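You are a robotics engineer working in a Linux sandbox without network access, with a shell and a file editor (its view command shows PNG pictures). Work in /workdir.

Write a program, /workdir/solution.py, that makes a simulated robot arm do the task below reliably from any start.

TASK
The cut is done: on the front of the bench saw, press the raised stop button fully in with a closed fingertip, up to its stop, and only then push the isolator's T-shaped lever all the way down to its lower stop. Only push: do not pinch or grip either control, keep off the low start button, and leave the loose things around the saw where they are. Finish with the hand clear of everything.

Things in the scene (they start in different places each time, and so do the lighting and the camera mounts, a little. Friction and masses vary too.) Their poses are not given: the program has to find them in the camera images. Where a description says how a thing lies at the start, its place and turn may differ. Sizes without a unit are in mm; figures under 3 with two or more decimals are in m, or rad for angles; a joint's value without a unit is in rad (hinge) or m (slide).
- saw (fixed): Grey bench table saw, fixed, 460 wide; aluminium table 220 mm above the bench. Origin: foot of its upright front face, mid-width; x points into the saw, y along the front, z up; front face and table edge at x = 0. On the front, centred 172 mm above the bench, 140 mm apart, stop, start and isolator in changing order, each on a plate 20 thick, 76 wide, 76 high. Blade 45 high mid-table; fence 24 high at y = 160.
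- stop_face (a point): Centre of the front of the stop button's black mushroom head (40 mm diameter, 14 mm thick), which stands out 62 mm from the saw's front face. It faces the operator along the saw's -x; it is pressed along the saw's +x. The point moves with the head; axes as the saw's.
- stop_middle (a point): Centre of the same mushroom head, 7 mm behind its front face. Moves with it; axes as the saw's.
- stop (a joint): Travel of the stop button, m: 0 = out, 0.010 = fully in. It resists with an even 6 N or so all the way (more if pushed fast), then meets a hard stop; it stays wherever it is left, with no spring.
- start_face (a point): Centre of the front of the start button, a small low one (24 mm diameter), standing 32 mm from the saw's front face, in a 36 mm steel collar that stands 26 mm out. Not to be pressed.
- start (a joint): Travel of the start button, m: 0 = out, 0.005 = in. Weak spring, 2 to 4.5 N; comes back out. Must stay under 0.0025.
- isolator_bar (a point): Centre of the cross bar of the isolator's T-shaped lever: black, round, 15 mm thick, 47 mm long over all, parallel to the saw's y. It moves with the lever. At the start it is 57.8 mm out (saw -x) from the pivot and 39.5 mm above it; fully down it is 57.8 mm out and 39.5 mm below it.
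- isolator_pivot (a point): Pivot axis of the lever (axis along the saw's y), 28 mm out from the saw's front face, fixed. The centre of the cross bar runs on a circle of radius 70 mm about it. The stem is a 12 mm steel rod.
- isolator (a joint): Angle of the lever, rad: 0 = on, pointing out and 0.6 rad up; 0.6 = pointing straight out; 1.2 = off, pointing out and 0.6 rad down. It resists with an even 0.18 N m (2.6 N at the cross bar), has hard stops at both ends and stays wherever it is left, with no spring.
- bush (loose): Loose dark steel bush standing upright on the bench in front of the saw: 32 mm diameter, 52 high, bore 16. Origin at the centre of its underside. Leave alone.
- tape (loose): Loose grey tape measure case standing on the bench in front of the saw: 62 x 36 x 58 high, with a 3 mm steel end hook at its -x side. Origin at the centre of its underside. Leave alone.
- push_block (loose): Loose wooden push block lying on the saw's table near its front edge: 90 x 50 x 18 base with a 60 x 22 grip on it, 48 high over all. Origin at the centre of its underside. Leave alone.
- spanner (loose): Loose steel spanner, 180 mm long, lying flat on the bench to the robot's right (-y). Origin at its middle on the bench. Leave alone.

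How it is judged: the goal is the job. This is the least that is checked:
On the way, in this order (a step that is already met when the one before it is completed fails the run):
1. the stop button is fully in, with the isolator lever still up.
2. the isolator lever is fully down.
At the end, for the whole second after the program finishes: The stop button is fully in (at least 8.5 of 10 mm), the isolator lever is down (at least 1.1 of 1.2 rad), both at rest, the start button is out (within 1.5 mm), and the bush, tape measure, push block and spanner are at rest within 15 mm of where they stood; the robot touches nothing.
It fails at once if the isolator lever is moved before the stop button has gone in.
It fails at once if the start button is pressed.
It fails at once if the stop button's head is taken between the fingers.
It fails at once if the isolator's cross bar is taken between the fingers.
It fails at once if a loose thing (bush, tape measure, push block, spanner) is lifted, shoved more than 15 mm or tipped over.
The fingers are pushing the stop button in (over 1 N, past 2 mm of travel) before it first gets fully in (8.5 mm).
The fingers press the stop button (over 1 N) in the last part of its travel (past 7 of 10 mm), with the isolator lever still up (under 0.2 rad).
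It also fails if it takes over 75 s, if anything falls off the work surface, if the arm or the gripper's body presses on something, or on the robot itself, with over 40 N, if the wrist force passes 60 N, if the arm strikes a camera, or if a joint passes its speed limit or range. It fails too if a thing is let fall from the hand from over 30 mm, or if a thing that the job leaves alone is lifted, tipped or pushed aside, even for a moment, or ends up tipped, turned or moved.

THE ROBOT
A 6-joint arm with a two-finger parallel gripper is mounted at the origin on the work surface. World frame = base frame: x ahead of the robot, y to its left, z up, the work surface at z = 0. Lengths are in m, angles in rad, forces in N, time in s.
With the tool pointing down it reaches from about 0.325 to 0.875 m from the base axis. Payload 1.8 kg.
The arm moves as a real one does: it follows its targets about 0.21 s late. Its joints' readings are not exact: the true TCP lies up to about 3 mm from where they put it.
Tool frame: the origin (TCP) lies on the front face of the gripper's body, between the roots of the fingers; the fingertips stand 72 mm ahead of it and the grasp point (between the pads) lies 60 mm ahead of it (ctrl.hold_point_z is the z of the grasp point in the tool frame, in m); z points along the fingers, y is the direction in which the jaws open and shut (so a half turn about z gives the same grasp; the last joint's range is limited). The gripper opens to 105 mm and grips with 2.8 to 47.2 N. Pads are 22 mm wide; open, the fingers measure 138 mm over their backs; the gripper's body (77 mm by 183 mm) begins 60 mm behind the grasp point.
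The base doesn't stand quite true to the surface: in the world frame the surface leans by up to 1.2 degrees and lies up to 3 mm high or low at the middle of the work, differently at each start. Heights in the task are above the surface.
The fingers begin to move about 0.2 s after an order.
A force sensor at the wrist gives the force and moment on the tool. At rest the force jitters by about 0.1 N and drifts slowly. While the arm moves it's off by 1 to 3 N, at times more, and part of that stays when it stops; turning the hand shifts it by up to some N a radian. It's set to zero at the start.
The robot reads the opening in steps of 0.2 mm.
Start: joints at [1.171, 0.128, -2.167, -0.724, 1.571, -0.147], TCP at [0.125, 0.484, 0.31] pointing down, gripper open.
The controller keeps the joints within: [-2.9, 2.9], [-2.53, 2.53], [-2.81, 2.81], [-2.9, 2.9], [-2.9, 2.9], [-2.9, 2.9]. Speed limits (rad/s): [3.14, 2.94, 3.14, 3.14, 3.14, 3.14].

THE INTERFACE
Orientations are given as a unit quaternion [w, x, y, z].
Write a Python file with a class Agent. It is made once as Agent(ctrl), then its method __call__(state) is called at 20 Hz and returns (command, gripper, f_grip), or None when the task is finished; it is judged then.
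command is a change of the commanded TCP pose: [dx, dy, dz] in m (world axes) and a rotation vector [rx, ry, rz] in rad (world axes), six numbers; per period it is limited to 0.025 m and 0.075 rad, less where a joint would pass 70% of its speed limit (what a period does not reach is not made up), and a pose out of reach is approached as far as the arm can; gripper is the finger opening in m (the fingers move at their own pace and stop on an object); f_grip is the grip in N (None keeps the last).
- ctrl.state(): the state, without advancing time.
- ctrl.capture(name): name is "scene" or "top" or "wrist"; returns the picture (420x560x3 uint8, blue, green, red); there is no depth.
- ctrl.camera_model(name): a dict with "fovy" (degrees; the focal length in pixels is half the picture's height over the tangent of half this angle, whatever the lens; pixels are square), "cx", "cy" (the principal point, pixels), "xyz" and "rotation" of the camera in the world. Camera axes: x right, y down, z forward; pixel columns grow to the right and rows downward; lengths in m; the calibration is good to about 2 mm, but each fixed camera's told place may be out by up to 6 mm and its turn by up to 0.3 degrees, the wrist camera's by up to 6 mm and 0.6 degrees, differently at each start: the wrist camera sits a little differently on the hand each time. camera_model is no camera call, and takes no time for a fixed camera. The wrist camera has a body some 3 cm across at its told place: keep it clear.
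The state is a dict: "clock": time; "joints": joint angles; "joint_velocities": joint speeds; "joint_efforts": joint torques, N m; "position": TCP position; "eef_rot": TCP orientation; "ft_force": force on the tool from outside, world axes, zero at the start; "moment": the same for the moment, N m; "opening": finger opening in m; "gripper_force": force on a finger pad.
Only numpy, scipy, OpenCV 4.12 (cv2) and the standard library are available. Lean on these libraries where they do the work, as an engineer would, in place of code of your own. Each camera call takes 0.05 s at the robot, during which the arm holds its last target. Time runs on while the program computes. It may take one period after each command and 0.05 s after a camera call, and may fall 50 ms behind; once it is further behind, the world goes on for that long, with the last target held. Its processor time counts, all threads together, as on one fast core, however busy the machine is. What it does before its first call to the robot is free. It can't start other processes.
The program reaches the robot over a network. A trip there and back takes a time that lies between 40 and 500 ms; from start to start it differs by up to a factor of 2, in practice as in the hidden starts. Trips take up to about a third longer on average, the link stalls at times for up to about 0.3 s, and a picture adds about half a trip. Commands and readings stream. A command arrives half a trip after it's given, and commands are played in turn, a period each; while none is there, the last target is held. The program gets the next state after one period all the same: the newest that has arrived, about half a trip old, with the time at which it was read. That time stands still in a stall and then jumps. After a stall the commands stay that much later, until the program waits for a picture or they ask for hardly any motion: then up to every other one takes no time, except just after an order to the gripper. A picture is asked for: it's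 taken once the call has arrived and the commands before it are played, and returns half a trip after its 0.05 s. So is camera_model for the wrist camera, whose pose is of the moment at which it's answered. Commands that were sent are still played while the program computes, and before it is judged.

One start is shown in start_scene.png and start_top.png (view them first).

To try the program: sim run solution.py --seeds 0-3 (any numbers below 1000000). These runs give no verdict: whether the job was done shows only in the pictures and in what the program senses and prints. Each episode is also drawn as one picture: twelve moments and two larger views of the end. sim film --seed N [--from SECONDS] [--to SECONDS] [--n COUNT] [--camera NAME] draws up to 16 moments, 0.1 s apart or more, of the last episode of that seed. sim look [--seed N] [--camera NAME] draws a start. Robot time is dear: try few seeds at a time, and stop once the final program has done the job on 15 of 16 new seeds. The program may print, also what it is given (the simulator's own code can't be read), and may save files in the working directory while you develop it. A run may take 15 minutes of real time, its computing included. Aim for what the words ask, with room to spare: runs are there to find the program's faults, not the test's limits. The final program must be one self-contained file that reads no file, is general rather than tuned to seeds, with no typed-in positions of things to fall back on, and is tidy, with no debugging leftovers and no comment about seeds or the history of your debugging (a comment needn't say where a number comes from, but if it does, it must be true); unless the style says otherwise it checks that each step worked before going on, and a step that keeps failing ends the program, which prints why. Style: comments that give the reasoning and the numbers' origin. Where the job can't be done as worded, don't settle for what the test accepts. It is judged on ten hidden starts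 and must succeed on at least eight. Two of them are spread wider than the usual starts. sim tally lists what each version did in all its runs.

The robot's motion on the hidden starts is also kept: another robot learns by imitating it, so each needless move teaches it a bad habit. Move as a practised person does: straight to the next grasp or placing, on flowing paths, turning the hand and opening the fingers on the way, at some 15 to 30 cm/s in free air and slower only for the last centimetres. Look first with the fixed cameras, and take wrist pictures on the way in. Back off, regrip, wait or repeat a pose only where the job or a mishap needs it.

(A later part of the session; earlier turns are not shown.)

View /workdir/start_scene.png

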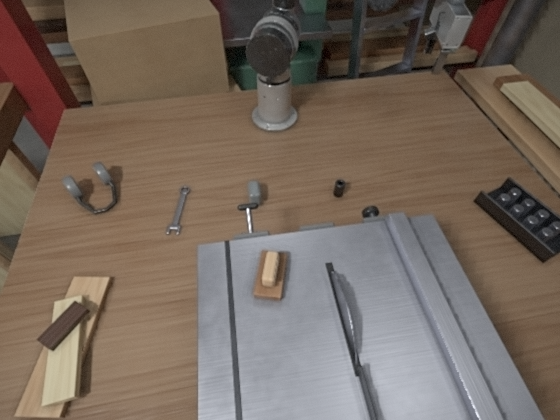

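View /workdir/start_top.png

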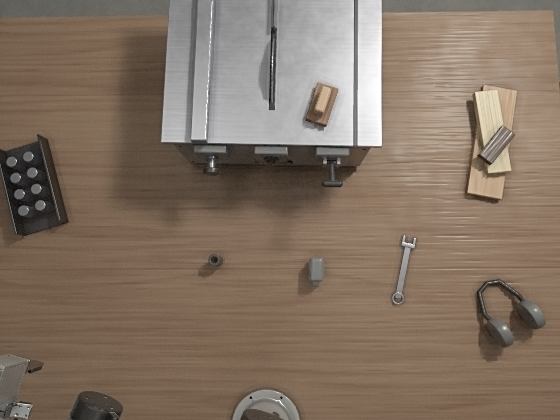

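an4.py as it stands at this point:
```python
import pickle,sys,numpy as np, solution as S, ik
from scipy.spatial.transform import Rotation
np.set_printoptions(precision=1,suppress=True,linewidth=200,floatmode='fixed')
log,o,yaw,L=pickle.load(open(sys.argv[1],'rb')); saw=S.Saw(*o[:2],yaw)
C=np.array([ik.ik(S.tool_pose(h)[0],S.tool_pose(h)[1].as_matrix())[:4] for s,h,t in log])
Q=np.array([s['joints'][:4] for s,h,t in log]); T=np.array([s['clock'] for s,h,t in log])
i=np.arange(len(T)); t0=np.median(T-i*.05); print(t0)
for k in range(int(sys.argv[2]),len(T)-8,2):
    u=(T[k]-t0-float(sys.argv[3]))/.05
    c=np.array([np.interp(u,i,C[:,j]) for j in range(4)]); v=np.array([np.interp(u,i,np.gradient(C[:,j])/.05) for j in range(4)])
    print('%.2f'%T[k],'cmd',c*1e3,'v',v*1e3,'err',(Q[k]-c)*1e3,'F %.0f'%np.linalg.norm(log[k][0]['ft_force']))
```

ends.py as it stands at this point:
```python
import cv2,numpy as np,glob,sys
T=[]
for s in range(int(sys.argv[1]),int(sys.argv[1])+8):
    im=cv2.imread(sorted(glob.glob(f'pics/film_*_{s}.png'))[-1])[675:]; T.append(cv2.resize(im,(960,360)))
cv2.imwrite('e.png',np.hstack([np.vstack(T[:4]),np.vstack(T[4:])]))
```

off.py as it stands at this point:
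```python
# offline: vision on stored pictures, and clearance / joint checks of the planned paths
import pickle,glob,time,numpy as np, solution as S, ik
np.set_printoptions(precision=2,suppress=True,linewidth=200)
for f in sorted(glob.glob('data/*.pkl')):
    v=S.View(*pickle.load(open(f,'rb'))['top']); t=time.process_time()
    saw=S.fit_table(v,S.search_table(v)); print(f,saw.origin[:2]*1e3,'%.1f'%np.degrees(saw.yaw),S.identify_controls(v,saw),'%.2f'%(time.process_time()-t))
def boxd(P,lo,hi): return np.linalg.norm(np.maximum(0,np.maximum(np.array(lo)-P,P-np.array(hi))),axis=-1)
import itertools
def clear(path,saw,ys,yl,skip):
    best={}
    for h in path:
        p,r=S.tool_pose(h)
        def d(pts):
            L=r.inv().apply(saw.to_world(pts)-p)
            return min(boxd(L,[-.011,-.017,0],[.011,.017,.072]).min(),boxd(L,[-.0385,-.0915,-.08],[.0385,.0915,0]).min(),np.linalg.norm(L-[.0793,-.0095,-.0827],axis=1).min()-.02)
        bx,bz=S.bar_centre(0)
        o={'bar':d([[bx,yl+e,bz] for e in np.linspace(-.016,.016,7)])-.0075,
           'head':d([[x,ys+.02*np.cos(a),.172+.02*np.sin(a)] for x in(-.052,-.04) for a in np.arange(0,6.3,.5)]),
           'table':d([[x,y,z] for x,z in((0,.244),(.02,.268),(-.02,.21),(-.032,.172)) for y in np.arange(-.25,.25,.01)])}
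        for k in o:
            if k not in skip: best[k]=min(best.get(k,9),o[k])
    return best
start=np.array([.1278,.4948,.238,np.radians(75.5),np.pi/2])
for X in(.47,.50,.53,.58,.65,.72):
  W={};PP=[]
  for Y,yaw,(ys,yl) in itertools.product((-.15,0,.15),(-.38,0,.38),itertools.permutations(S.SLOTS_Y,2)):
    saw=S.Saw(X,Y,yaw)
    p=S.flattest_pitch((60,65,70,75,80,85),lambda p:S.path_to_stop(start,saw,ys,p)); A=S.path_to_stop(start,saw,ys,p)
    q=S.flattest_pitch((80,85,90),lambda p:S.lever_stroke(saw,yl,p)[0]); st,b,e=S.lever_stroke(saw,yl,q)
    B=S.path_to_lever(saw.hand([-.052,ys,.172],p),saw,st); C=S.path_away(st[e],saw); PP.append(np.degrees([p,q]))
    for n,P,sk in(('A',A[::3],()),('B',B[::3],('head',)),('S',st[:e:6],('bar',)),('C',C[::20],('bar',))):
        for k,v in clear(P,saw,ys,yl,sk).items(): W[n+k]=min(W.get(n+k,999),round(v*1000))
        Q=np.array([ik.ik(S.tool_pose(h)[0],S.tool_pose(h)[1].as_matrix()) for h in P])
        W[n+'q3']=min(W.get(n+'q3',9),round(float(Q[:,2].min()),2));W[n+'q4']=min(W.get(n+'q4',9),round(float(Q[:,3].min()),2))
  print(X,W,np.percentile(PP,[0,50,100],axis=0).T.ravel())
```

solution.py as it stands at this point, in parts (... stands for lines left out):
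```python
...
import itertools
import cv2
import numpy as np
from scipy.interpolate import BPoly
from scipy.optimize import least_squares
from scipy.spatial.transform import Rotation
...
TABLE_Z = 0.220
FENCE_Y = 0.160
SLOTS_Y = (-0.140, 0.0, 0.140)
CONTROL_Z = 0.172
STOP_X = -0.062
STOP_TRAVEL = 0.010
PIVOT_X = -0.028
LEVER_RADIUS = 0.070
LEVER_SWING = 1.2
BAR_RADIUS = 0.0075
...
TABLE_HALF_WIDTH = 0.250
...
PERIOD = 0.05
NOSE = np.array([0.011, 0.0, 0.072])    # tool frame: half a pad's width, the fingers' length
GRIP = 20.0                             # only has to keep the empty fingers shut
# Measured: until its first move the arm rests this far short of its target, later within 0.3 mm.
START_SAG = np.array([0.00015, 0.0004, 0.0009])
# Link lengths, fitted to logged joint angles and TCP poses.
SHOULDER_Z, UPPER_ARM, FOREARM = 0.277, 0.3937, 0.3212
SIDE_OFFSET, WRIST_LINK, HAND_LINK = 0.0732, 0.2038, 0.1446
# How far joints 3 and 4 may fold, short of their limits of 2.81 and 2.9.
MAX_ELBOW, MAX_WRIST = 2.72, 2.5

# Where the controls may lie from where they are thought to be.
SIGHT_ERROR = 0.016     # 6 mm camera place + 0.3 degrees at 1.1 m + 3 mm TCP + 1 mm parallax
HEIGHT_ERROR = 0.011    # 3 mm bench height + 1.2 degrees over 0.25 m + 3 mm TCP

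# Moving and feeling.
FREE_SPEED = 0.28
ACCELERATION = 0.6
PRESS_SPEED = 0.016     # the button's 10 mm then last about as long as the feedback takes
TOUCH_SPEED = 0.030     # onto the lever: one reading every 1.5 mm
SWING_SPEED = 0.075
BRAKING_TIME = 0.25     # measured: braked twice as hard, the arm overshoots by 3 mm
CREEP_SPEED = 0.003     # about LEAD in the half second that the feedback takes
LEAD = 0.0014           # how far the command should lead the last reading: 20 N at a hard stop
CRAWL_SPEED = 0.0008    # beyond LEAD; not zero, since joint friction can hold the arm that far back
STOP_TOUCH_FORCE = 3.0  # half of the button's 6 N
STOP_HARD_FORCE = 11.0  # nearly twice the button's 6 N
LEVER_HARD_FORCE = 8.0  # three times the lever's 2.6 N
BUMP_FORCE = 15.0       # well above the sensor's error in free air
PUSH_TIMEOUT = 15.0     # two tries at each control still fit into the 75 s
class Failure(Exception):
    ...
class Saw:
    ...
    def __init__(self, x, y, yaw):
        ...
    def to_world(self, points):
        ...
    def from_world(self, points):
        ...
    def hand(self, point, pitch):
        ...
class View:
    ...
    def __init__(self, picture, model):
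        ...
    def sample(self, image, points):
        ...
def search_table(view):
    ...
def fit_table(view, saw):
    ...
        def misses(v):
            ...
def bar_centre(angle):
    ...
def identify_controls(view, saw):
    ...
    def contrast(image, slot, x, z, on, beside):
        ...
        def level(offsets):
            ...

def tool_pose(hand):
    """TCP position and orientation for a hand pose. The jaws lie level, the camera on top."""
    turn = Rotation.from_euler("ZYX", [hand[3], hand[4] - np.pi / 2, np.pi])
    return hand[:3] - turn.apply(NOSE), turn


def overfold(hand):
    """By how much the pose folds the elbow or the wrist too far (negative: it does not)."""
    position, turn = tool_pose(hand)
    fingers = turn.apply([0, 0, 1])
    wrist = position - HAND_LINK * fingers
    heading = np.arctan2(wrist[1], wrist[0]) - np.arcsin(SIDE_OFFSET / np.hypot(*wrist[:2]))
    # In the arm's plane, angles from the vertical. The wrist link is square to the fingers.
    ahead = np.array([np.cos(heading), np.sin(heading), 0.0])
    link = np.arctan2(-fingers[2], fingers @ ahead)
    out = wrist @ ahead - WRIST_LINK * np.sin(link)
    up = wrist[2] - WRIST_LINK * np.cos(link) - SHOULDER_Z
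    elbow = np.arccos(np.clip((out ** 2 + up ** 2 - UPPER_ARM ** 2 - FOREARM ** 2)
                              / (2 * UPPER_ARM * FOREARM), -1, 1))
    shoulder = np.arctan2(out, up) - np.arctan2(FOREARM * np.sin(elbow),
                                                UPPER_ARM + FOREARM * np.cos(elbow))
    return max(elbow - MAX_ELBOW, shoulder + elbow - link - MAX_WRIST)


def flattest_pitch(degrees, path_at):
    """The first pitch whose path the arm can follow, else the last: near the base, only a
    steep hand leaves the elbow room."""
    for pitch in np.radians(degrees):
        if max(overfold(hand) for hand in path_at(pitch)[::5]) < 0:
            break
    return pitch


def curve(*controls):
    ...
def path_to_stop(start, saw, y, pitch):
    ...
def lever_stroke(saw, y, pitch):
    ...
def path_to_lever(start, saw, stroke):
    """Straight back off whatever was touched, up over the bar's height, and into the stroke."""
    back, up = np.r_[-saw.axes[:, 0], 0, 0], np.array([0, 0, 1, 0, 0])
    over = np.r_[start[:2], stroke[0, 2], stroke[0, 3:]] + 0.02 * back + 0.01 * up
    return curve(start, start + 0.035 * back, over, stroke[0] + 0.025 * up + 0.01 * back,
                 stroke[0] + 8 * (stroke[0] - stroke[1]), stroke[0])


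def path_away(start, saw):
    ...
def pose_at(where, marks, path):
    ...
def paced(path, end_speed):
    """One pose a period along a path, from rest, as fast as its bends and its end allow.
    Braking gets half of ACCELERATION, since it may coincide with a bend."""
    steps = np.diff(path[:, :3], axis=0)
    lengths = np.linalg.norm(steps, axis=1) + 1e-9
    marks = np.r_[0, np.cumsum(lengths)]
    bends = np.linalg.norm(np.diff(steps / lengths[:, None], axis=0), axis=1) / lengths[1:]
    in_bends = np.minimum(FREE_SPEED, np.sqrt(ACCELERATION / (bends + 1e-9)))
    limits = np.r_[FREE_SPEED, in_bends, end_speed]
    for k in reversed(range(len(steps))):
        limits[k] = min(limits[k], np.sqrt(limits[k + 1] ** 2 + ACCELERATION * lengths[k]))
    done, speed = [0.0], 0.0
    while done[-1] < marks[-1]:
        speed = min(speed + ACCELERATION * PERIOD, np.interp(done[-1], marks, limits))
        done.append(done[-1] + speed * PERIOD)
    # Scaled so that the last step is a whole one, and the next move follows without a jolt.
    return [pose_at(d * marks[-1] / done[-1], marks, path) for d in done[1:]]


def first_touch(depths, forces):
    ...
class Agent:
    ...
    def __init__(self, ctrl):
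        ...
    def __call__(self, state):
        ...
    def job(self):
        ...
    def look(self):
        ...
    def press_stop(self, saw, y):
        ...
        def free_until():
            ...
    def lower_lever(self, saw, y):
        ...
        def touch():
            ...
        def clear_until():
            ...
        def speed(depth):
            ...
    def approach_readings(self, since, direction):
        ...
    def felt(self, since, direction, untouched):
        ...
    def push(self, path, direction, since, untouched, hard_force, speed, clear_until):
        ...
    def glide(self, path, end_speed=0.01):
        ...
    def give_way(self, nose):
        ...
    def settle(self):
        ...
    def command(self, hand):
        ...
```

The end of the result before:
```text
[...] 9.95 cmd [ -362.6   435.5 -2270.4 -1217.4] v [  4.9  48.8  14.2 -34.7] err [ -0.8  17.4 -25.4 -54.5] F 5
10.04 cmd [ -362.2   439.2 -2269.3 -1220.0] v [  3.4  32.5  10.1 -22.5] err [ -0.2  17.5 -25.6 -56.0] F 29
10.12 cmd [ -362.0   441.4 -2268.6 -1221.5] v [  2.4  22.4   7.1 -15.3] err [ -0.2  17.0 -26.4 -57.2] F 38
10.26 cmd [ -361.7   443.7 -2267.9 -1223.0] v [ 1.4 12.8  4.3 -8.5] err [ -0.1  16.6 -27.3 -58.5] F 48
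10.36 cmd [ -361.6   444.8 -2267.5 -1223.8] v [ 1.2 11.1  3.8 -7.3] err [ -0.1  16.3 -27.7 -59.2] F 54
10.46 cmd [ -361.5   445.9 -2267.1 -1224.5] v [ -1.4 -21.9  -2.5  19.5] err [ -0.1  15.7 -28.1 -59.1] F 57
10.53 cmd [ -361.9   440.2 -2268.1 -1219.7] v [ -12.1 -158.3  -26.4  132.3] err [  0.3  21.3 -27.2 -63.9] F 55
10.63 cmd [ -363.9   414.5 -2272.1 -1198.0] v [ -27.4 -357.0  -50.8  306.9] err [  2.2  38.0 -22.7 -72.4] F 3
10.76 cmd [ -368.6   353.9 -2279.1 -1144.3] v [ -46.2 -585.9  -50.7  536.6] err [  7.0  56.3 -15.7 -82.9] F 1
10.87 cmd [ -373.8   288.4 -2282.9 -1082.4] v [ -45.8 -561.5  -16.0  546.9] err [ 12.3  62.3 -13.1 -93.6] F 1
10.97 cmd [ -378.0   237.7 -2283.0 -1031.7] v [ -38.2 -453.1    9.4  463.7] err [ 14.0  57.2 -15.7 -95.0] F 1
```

```bash
cd /workdir; python3 - <<'E'
s=open('solution.py').read()
def rep(a,b):
    global s
    assert s.count(a)==1,a
    s=s.replace(a,b)
rep('''def overfold(hand):
    """By how much the pose folds the elbow or the wrist too far (negative: it does not)."""
''','''def arm_joints(hand):
    """Joints 1 to 4 for a hand pose. Joints 5 and 6 stay slow and far from their limits."""
''')
rep("    return max(elbow - MAX_ELBOW, shoulder + elbow - link - MAX_WRIST)","    return heading, shoulder, -elbow, link - shoulder - elbow")
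rep('''        if max(overfold(hand) for hand in path_at(pitch)[::5]) < 0:
''','''        folds = np.abs([arm_joints(hand)[2:] for hand in path_at(pitch)[::5]])
        if np.all(folds < (MAX_ELBOW, MAX_WRIST)):
''')
rep('''MAX_ELBOW, MAX_WRIST = 2.72, 2.5
''','''MAX_ELBOW, MAX_WRIST = 2.72, 2.5
# Above 2.06 rad/s (70% of the lowest limit) the controller may drop part of a command, and the
# commanded pose kept here would then be wrong by millimetres.
JOINT_SPEED = 1.6
''')
rep('''as fast as its bends and its end allow.
    Braking gets half''','''as fast as its bends, the joints and its end
    allow. Braking gets half''')
rep('''    in_bends = np.minimum(FREE_SPEED, np.sqrt(ACCELERATION / (bends + 1e-9)))
    limits = np.r_[FREE_SPEED, in_bends, end_speed]
''','''    turns = np.abs(np.diff([arm_joints(hand) for hand in path], axis=0)).max(axis=1)
    limits = np.r_[FREE_SPEED, np.sqrt(ACCELERATION / (bends + 1e-9)), end_speed]
    limits[:-1] = np.minimum(limits[:-1], JOINT_SPEED * lengths / (turns + 1e-9))
    limits = np.minimum(limits, FREE_SPEED)
''')
rep("over = np.r_[start[:2], stroke[0, 2], stroke[0, 3:]] + 0.02 * back + 0.01 * up",
    "over = np.r_[start[:2], stroke[0, 2], (start[3:] + stroke[0, 3:]) / 2] + 0.02 * back + 0.01 * up")
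open('solution.py','w').write(s)
E
awk 'length>100' solution.py
sed -i 's/flattest_pitch((80,85,90)/flattest_pitch((85,90)/' off.py; OMP_NUM_THREADS=1 python3 off.py | tail -6
cat > sp.py <<'E'
import numpy as np,itertools,time,solution as S
start=np.array([.1278,.4948,.238,np.radians(75.5),np.pi/2]); W={}
for X,Y,yaw,(ys,yl) in itertools.product((.47,.53,.58,.62,.7),(-.15,0,.15),(-.38,0,.38),itertools.permutations(S.SLOTS_Y,2)):
    saw=S.Saw(X,Y,yaw)
    p=S.flattest_pitch((60,65,70,75,80,85),lambda p:S.path_to_stop(start,saw,ys,p)); A=S.path_to_stop(start,saw,ys,p)
    q=S.flattest_pitch((85,90),lambda p:S.lever_stroke(saw,yl,p)[0]); st,b,e=S.lever_stroke(saw,yl,q)
    for n,P in(('A',A),('B',S.path_to_lever(saw.hand([-.052,ys,.172],p),saw,st)),('C',S.path_away(st[e],saw))):
        t=time.time();H=np.array(S.paced(P,.03));t=time.time()-t; Q=np.array([S.arm_joints(h) for h in H])
        W[n]=np.maximum(W.get(n,0),np.r_[abs(np.diff(Q,axis=0)).max(0)/.05,abs(np.diff(H[:,3:],axis=0)).max(0)/.05,len(H)*.05,t])
for n in W: print(n,W[n].round(2))
E
python3 sp.py; cat solution.py wrap.txt > dev.py; sim run dev.py --seeds 202 | grep -v drawn; python3 an4.py logs/614_27.pkl 130 0.52 | awk 'NR%4==0'
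```

```text
0.47 {'Abar': 21, 'Ahead': 27, 'Atable': 47, 'Aq3': -2.82, 'Aq4': -2.13, 'Bbar': 23, 'Btable': 20, 'Bq3': -2.74, 'Bq4': -2.07, 'Shead': 47, 'Stable': 29, 'Sq3': -2.77, 'Sq4': -1.46, 'Chead': 43, 'Ctable': 22, 'Cq3': -2.78, 'Cq4': -1.5} [60. 85. 85. 85. 85. 90.]
0.5 {'Abar': 25, 'Ahead': 27, 'Atable': 47, 'Aq3': -2.75, 'Aq4': -2.11, 'Bbar': 23, 'Btable': 20, 'Bq3': -2.66, 'Bq4': -2.04, 'Shead': 47, 'Stable': 29, 'Sq3': -2.69, 'Sq4': -1.43, 'Chead': 43, 'Ctable': 22, 'Cq3': -2.69, 'Cq4': -1.46} [60. 80. 85. 85. 85. 90.]
0.53 {'Abar': 28, 'Ahead': 27, 'Atable': 47, 'Aq3': -2.72, 'Aq4': -2.22, 'Bbar': 23, 'Btable': 20, 'Bq3': -2.61, 'Bq4': -2.12, 'Shead': 50, 'Stable': 43, 'Sq3': -2.67, 'Sq4': -1.44, 'Chead': 45, 'Ctable': 37, 'Cq3': -2.67, 'Cq4': -1.47} [60. 70. 85. 85. 85. 85.]
0.58 {'Abar': 33, 'Ahead': 27, 'Atable': 47, 'Aq3': -2.71, 'Aq4': -2.27, 'Bbar': 23, 'Btable': 20, 'Bq3': -2.6, 'Bq4': -2.14, 'Shead': 50, 'Stable': 43, 'Sq3': -2.53, 'Sq4': -1.36, 'Chead': 45, 'Ctable': 37, 'Cq3': -2.52, 'Cq4': -1.38} [60. 60. 75. 85. 85. 85.]
0.65 {'Abar': 39, 'Ahead': 27, 'Atable': 47, 'Aq3': -2.68, 'Aq4': -2.2, 'Bbar': 23, 'Btable': 20, 'Bq3': -2.47, 'Bq4': -2.09, 'Shead': 50, 'Stable': 43, 'Sq3': -2.32, 'Sq4': -1.24, 'Chead': 45, 'Ctable': 37, 'Cq3': -2.32, 'Cq4': -1.25} [60. 60. 60. 85. 85. 85.]
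0.72 {'Abar': 40, 'Ahead': 27, 'Atable': 47, 'Aq3': -2.59, 'Aq4': -1.98, 'Bbar': 23, 'Btable': 20, 'Bq3': -2.25, 'Bq4': -1.89, 'Shead': 50, 'Stable': 43, 'Sq3': -2.1, 'Sq4': -1.12, 'Chead': 45, 'Ctable': 37, 'Cq3': -2.1, 'Cq4': -1.13} [60. 60. 60. 85. 85. 85.]
A [1.16 1.15 0.58 1.63 1.51 0.51 4.15 0.03]
B [0.82 1.25 1.15 1.63 0.   0.72 1.85 0.03]
C [0.16 1.2  0.26 1.46 0.   0.   0.8  0.02]
seed 202: ran (14.4 s, 0.1 s of it while the program computed)
  peaks (forces smoothed over 0.04 s; joint_speed as a share of its limit): {'wrist_N': 27.05, 'joint_speed': 0.49}
  printed:
      push end t=6.06 depth-clear 0.6 pitch 60
    The stop button went in 10.6 mm, to its hard stop.
      push end t=11.62 depth-clear 3.5 pitch 85
    The isolator met its lower stop -0.9 mm from its nominal height.
    Done: the stop button is in, the isolator is down and the hand is clear.
       614_27 -0.02 0.0 -0.14
1 run
7.16 cmd [ -177.0   326.6 -2366.9 -1446.7] v [-272.3 -617.6  465.4 1564.7] err [ 7.7 15.7  3.7 -3.2] F 1
7.55 cmd [ -294.0   218.0 -2140.6  -931.1] v [-231.1   31.9  476.7  764.0] err [ 11.6  11.4  -7.9 -19.8] F 1
7.97 cmd [ -342.1   254.6 -2066.5  -833.1] v [ -18.6    8.5 -126.2 -131.7] err [ 5.2 -1.6 -1.3 -0.7] F 1
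8.36 cmd [ -350.0   254.0 -2123.5  -889.3] v [ -20.7    2.1 -145.2 -146.7] err [0.5 0.0 2.1 2.5] F 1
8.74 cmd [ -357.9   257.0 -2177.7  -946.2] v [ -18.7   18.9 -127.9 -146.3] err [ 0.4 -0.5  2.2  0.1] F 3
9.17 cmd [ -366.4   284.5 -2241.5 -1037.3] v [ -18.9  147.9 -170.7 -318.0] err [0.5 0.3 2.2 0.6] F 4
9.52 cmd [ -368.3   353.6 -2277.6 -1142.5] v [   7.3  218.2  -31.9 -250.4] err [-0.1 -9.0  3.1 13.5] F 2
9.95 cmd [ -363.4   427.2 -2272.7 -1211.3] v [  7.6  80.0  19.9 -60.4] err [-5.0 -5.7 -5.2  4.6] F 5
10.36 cmd [ -361.9   442.3 -2268.4 -1222.1] v [ 1.4 13.3  4.3 -9.1] err [-1.8 -1.5 -2.2  2.4] F 2
10.76 cmd [ -361.4   446.7 -2266.8 -1225.1] v [ 1.2 11.1  3.8 -7.3] err [ 0.1 -0.8 -0.5  1.5] F 3
11.15 cmd [ -360.9   451.1 -2265.3 -1227.9] v [ 1.3 11.2  4.1 -7.1] err [ 0.2 -0.7 -0.0  1.2] F 4
11.55 cmd [ -360.4   455.6 -2263.6 -1230.7] v [ 1.0  9.4  3.5 -5.9] err [ 0.1 -1.0 -0.2  0.8] F 10
11.97 cmd [ -360.0   459.4 -2262.2 -1233.1] v [ 0.9  8.0  3.0 -5.0] err [ 0.1 -2.3 -1.4 -0.2] F 27
12.34 cmd [ -366.2   378.2 -2274.1 -1163.6] v [ -43.9 -562.5  -61.1  502.7] err [ 6.3  9.0 10.7 -2.9] F 1
```

```bash
cd /workdir; python3 - <<'E'
s=open('solution.py').read()
def rep(a,b):
    global s
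    assert s.count(a)==1,a
    s=s.replace(a,b)
rep('''# Above 2.06 rad/s (70% of the lowest limit) the controller may drop part of a command, and the
# commanded pose kept here would then be wrong by millimetres.
JOINT_SPEED = 1.6
''','''# The controller drops part of a command that turns a joint at over 2.06 rad/s (70% of the lowest
# limit) or the hand at over 1.5; the commanded pose kept here would then be wrong by millimetres.
JOINT_SPEED, TURN_SPEED = 1.6, 1.1
''')
rep('''    turns = np.abs(np.diff([arm_joints(hand) for hand in path], axis=0)).max(axis=1)
''','''    joint_steps = np.abs(np.diff([arm_joints(hand) for hand in path], axis=0)).max(axis=1)
    turn_steps = np.linalg.norm(np.diff(path[:, 3:], axis=0), axis=1)
    least_times = np.maximum(joint_steps / JOINT_SPEED, turn_steps / TURN_SPEED) + 1e-9
''')
rep("JOINT_SPEED * lengths / (turns + 1e-9))","lengths / least_times)")
rep('''Joints 5 and 6 stay slow and far from their limits."""''','''Joints 5 and 6 have range and speed to spare."""''')
open('solution.py','w').write(s)
E
awk 'length>100' solution.py; python3 sp.py; sim run solution.py --seeds 300-307 | grep -v drawn | cut -c1-130 | sed 's/(forces.*limit)//' | grep -v printed; python3 ends.py 300
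```

View /workdir/e.png

```text
A [1.16 1.15 0.58 1.63 1.1  0.51 4.15 0.03]
B [0.82 1.25 1.15 1.63 0.   0.72 1.85 0.03]
C [0.16 1.2  0.26 1.46 0.   0.   0.8  0.02]
seed 300: ran (13.69 s, 0.12 s of it while the program computed)
  peaks : {'wrist_N': 32.44, 'joint_speed': 0.28}
    The stop button went in 10.3 mm, to its hard stop.
    The isolator met its lower stop -0.9 mm from its nominal height.
    Done: the stop button is in, the isolator is down and the hand is clear.
seed 301: ran (14.91 s, 0.12 s of it while the program computed)
  peaks : {'wrist_N': 25.67, 'joint_speed': 0.28}
    The stop button went in 10.8 mm, to its hard stop.
    The isolator met its lower stop -0.7 mm from its nominal height.
    Done: the stop button is in, the isolator is down and the hand is clear.
seed 302: ran (15.13 s, 0.1 s of it while the program computed)
  peaks : {'wrist_N': 27.02, 'joint_speed': 0.32}
    The stop button went in 10.3 mm, to its hard stop.
    The isolator met its lower stop +2.0 mm from its nominal height.
    Done: the stop button is in, the isolator is down and the hand is clear.
seed 303: ran (14.41 s, 0.12 s of it while the program computed)
  peaks : {'wrist_N': 26.29, 'joint_speed': 0.5}
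    The stop button went in 10.5 mm, to its hard stop.
    The isolator met its lower stop -0.4 mm from its nominal height.
    Done: the stop button is in, the isolator is down and the hand is clear.
seed 304: ran (14.37 s, 0.1 s of it while the program computed)
  peaks : {'wrist_N': 34.0, 'joint_speed': 0.46}
    The stop button went in 10.6 mm, to its hard stop.
    The isolator met its lower stop +3.7 mm from its nominal height.
    Done: the stop button is in, the isolator is down and the hand is clear.
seed 305: ran (14.18 s, 0.1 s of it while the program computed)
  peaks : {'wrist_N': 30.63, 'joint_speed': 0.36}
    The stop button went in 10.4 mm, to its hard stop.
    The isolator met its lower stop +4.3 mm from its nominal height.
    Done: the stop button is in, the isolator is down and the hand is clear.
seed 306: ran (14.1 s, 0.12 s of it while the program computed)
  peaks : {'wrist_N': 23.72, 'joint_speed': 0.45}
    The stop button went in 10.8 mm, to its hard stop.
    The isolator met its lower stop +4.5 mm from its nominal height.
    Done: the stop button is in, the isolator is down and the hand is clear.
seed 307: ran (13.99 s, 0.08 s of it while the program computed)
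  peaks : {'wrist_N': 30.34, 'joint_speed': 0.47}
    The stop button went in 10.4 mm, to its hard stop.
    The isolator met its lower stop +1.4 mm from its nominal height.
    Done: the stop button is in, the isolator is down and the hand is clear.
8 run
```

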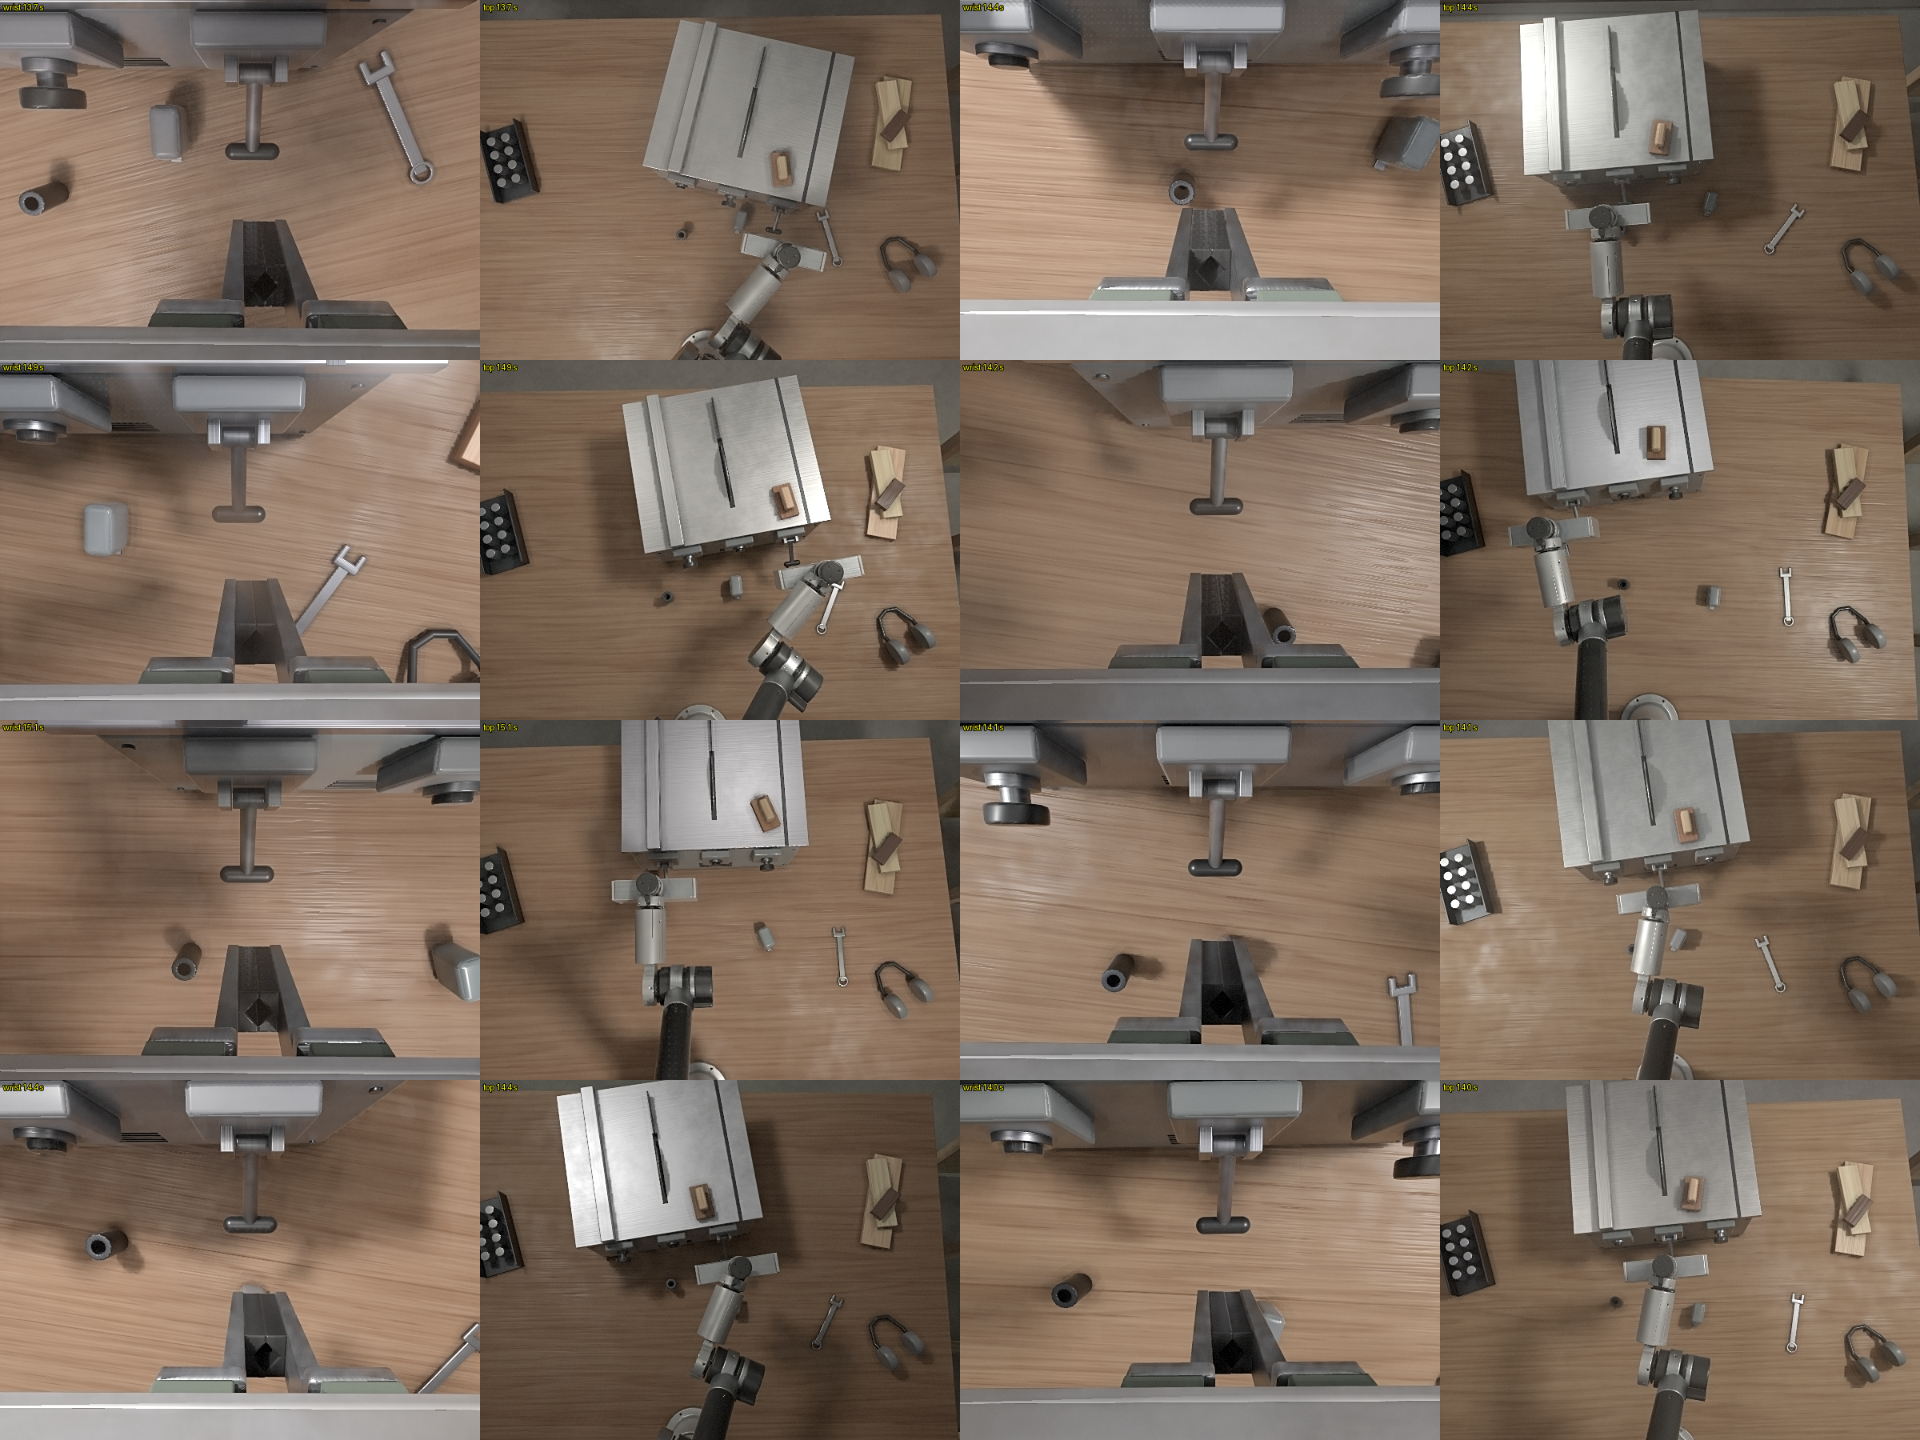

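```bash
cd /workdir; sim run solution.py --seeds 308-315 | grep -v drawn | cut -c1-130 | sed 's/(forces.*limit)//' | grep -v printed; python3 ends.py 308; sim tally | tail -30
```

View /workdir/e.png

```text
seed 308: ran (13.67 s, 0.19 s of it while the program computed)
  peaks : {'wrist_N': 31.01, 'joint_speed': 0.33}
    The stop button went in 10.6 mm, to its hard stop.
    The isolator met its lower stop -2.1 mm from its nominal height.
    Done: the stop button is in, the isolator is down and the hand is clear.
seed 309: ran (13.84 s, 0.11 s of it while the program computed)
  peaks : {'wrist_N': 23.54, 'joint_speed': 0.36}
    The stop button went in 10.8 mm, to its hard stop.
    The isolator met its lower stop +3.3 mm from its nominal height.
    Done: the stop button is in, the isolator is down and the hand is clear.
seed 310: ran (13.85 s, 0.15 s of it while the program computed)
  peaks : {'wrist_N': 33.21, 'joint_speed': 0.36}
    The stop button went in 10.6 mm, to its hard stop.
    The isolator met its lower stop -0.9 mm from its nominal height.
    Done: the stop button is in, the isolator is down and the hand is clear.
seed 311: ran (13.54 s, 0.09 s of it while the program computed)
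  peaks : {'wrist_N': 27.87, 'joint_speed': 0.5}
    The stop button went in 10.8 mm, to its hard stop.
    The isolator met its lower stop +3.0 mm from its nominal height.
    Done: the stop button is in, the isolator is down and the hand is clear.
seed 312: ran (16.07 s, 0.11 s of it while the program computed)
  peaks : {'wrist_N': 24.74, 'joint_speed': 0.47}
    The stop button went in 10.3 mm, to its hard stop.
    The isolator met its lower stop -3.7 mm from its nominal height.
    Done: the stop button is in, the isolator is down and the hand is clear.
seed 313: ran (14.56 s, 0.1 s of it while the program computed)
  peaks : {'wrist_N': 22.14, 'joint_speed': 0.46}
    The stop button went in 10.5 mm, to its hard stop.
    The isolator met its lower stop -0.2 mm from its nominal height.
    Done: the stop button is in, the isolator is down and the hand is clear.
seed 314: ran (13.77 s, 0.1 s of it while the program computed)
  peaks : {'wrist_N': 23.84, 'joint_speed': 0.49}
    The stop button went in 10.7 mm, to its hard stop.
    The isolator met its lower stop +1.4 mm from its nominal height.
    Done: the stop button is in, the isolator is down and the hand is clear.
seed 315: ran (13.94 s, 0.1 s of it while the program computed)
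  peaks : {'wrist_N': 31.78, 'joint_speed': 0.32}
    The stop button went in 10.6 mm, to its hard stop.
    The isolator met its lower stop +2.6 mm from its nominal height.
    Done: the stop button is in, the isolator is down and the hand is clear.
8 run
versions 1-1: 12 runs
version 2, probe2.py: 1 runs, on seeds 4; peak wrist force 1 N, highest fall 0 mm, largest shift of a thing to be left alone 0 mm
version 3, exp.py: 1 runs, on seeds 4; peak wrist force 40 N, highest fall 0 mm, largest shift of a thing to be left alone 0 mm
version 4, dev.py: 3 runs, on seeds 0-2; peak wrist force 32 N, highest fall 0 mm, largest shift of a thing to be left alone 0 mm
version 5, dev.py: 5 runs, on seeds 6-10; peak wrist force 27 N, highest fall 0 mm, largest shift of a thing to be left alone 0 mm
version 6, dev.py: 1 runs, on seeds 3; peak wrist force 20 N, highest fall 0 mm, largest shift of a thing to be left alone 0 mm
version 7, solution.py: 8 runs, on seeds 100-107; peak wrist force 27 N, highest fall 0 mm, largest shift of a thing to be left alone 0 mm
version 8, dev.py: 2 runs, on seeds 101,103; peak wrist force 27 N, highest fall 0 mm, largest shift of a thing to be left alone 0 mm
version 9, dev.py: 3 runs, on seeds 7,101,103; peak wrist force 28 N, highest fall 0 mm, largest shift of a thing to be left alone 0 mm
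version 10, solution.py: 8 runs, on seeds 200-207; peak wrist force 57 N, highest fall 0 mm, largest shift of a thing to be left alone 0 mm
version 11, dev.py: 1 runs, on seeds 202; peak wrist force 57 N, highest fall 0 mm, largest shift of a thing to be left alone 0 mm
version 12, dev.py: 1 runs, on seeds 202; peak wrist force 27 N, highest fall 0 mm, largest shift of a thing to be left alone 0 mm
version 13, solution.py as it stands: 16 runs, on seeds 300-315; peak wrist force 34 N, highest fall 0 mm, largest shift of a thing to be left alone 0 mm
```

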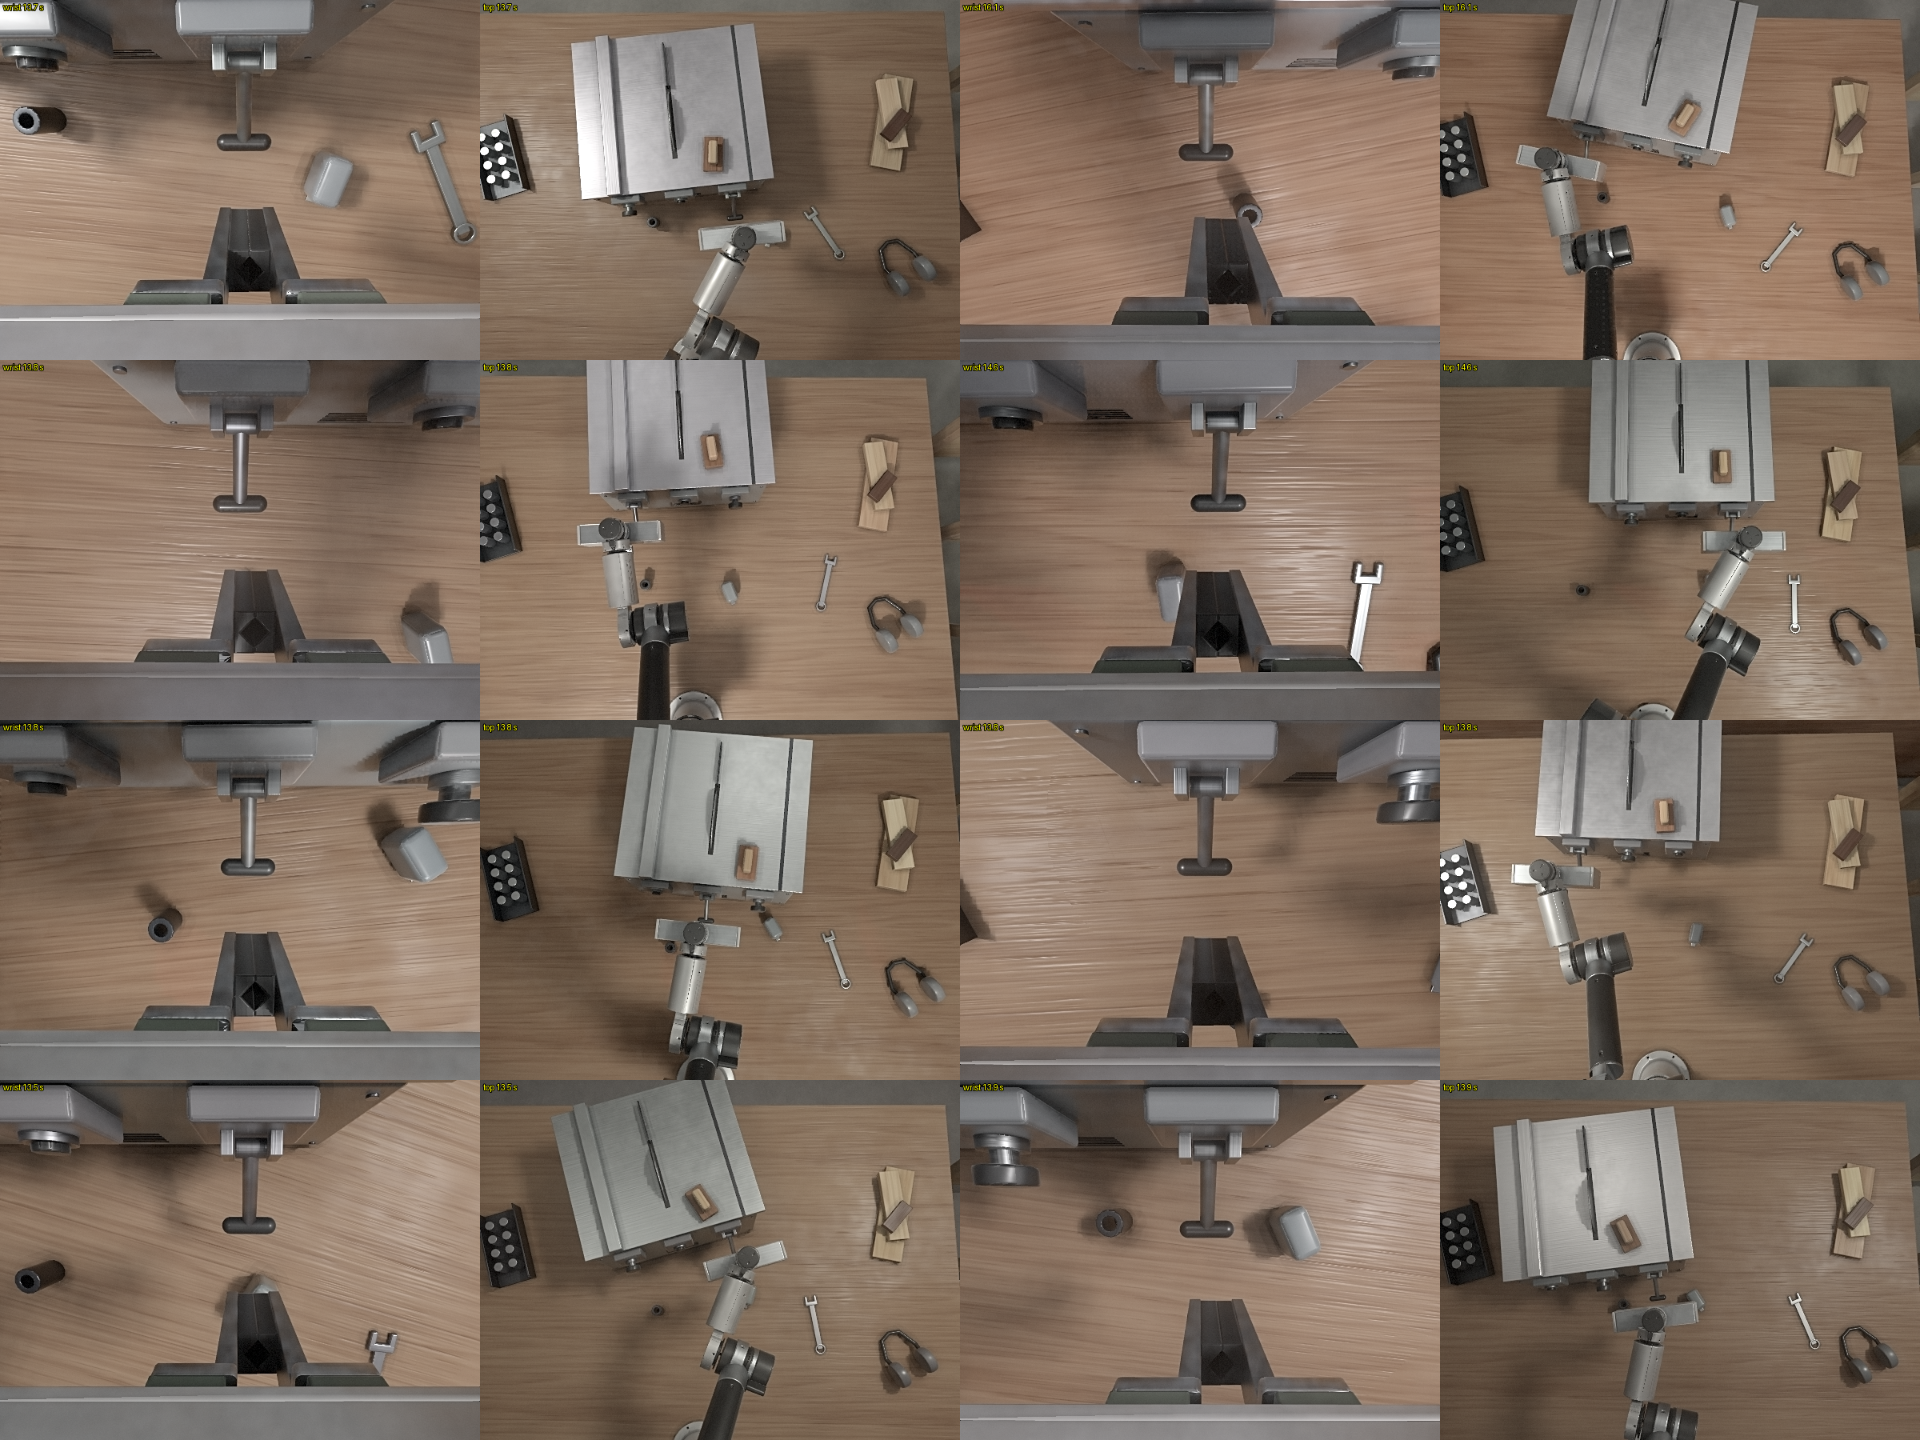

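```bash
cd /workdir; cp solution.py /tmp/tested.py; sed -i "s/# measured: braked twice as hard, the arm overshoots by 3 mm/# longer than the arm's 0.21 s lag, so that it follows the braking/" solution.py; python3 -c "
import ast;print(ast.dump(ast.parse(open('solution.py').read()))==ast.dump(ast.parse(open('/tmp/tested.py').read())))"; diff /tmp/tested.py solution.py; mkdir -p scratch; for f in *; do case $f in solution.py|start_*|pics|scratch) ;; *) mv $f scratch/;; esac; done; ls; grep -n -i -E "seed|debug|open\(" solution.py
```

```text
True
61c61
< BRAKING_TIME = 0.25     # measured: braked twice as hard, the arm overshoots by 3 mm
---
> BRAKING_TIME = 0.25     # longer than the arm's 0.21 s lag, so that it follows the braking
pics
scratch
solution.py
start_scene.png
start_top.png
```

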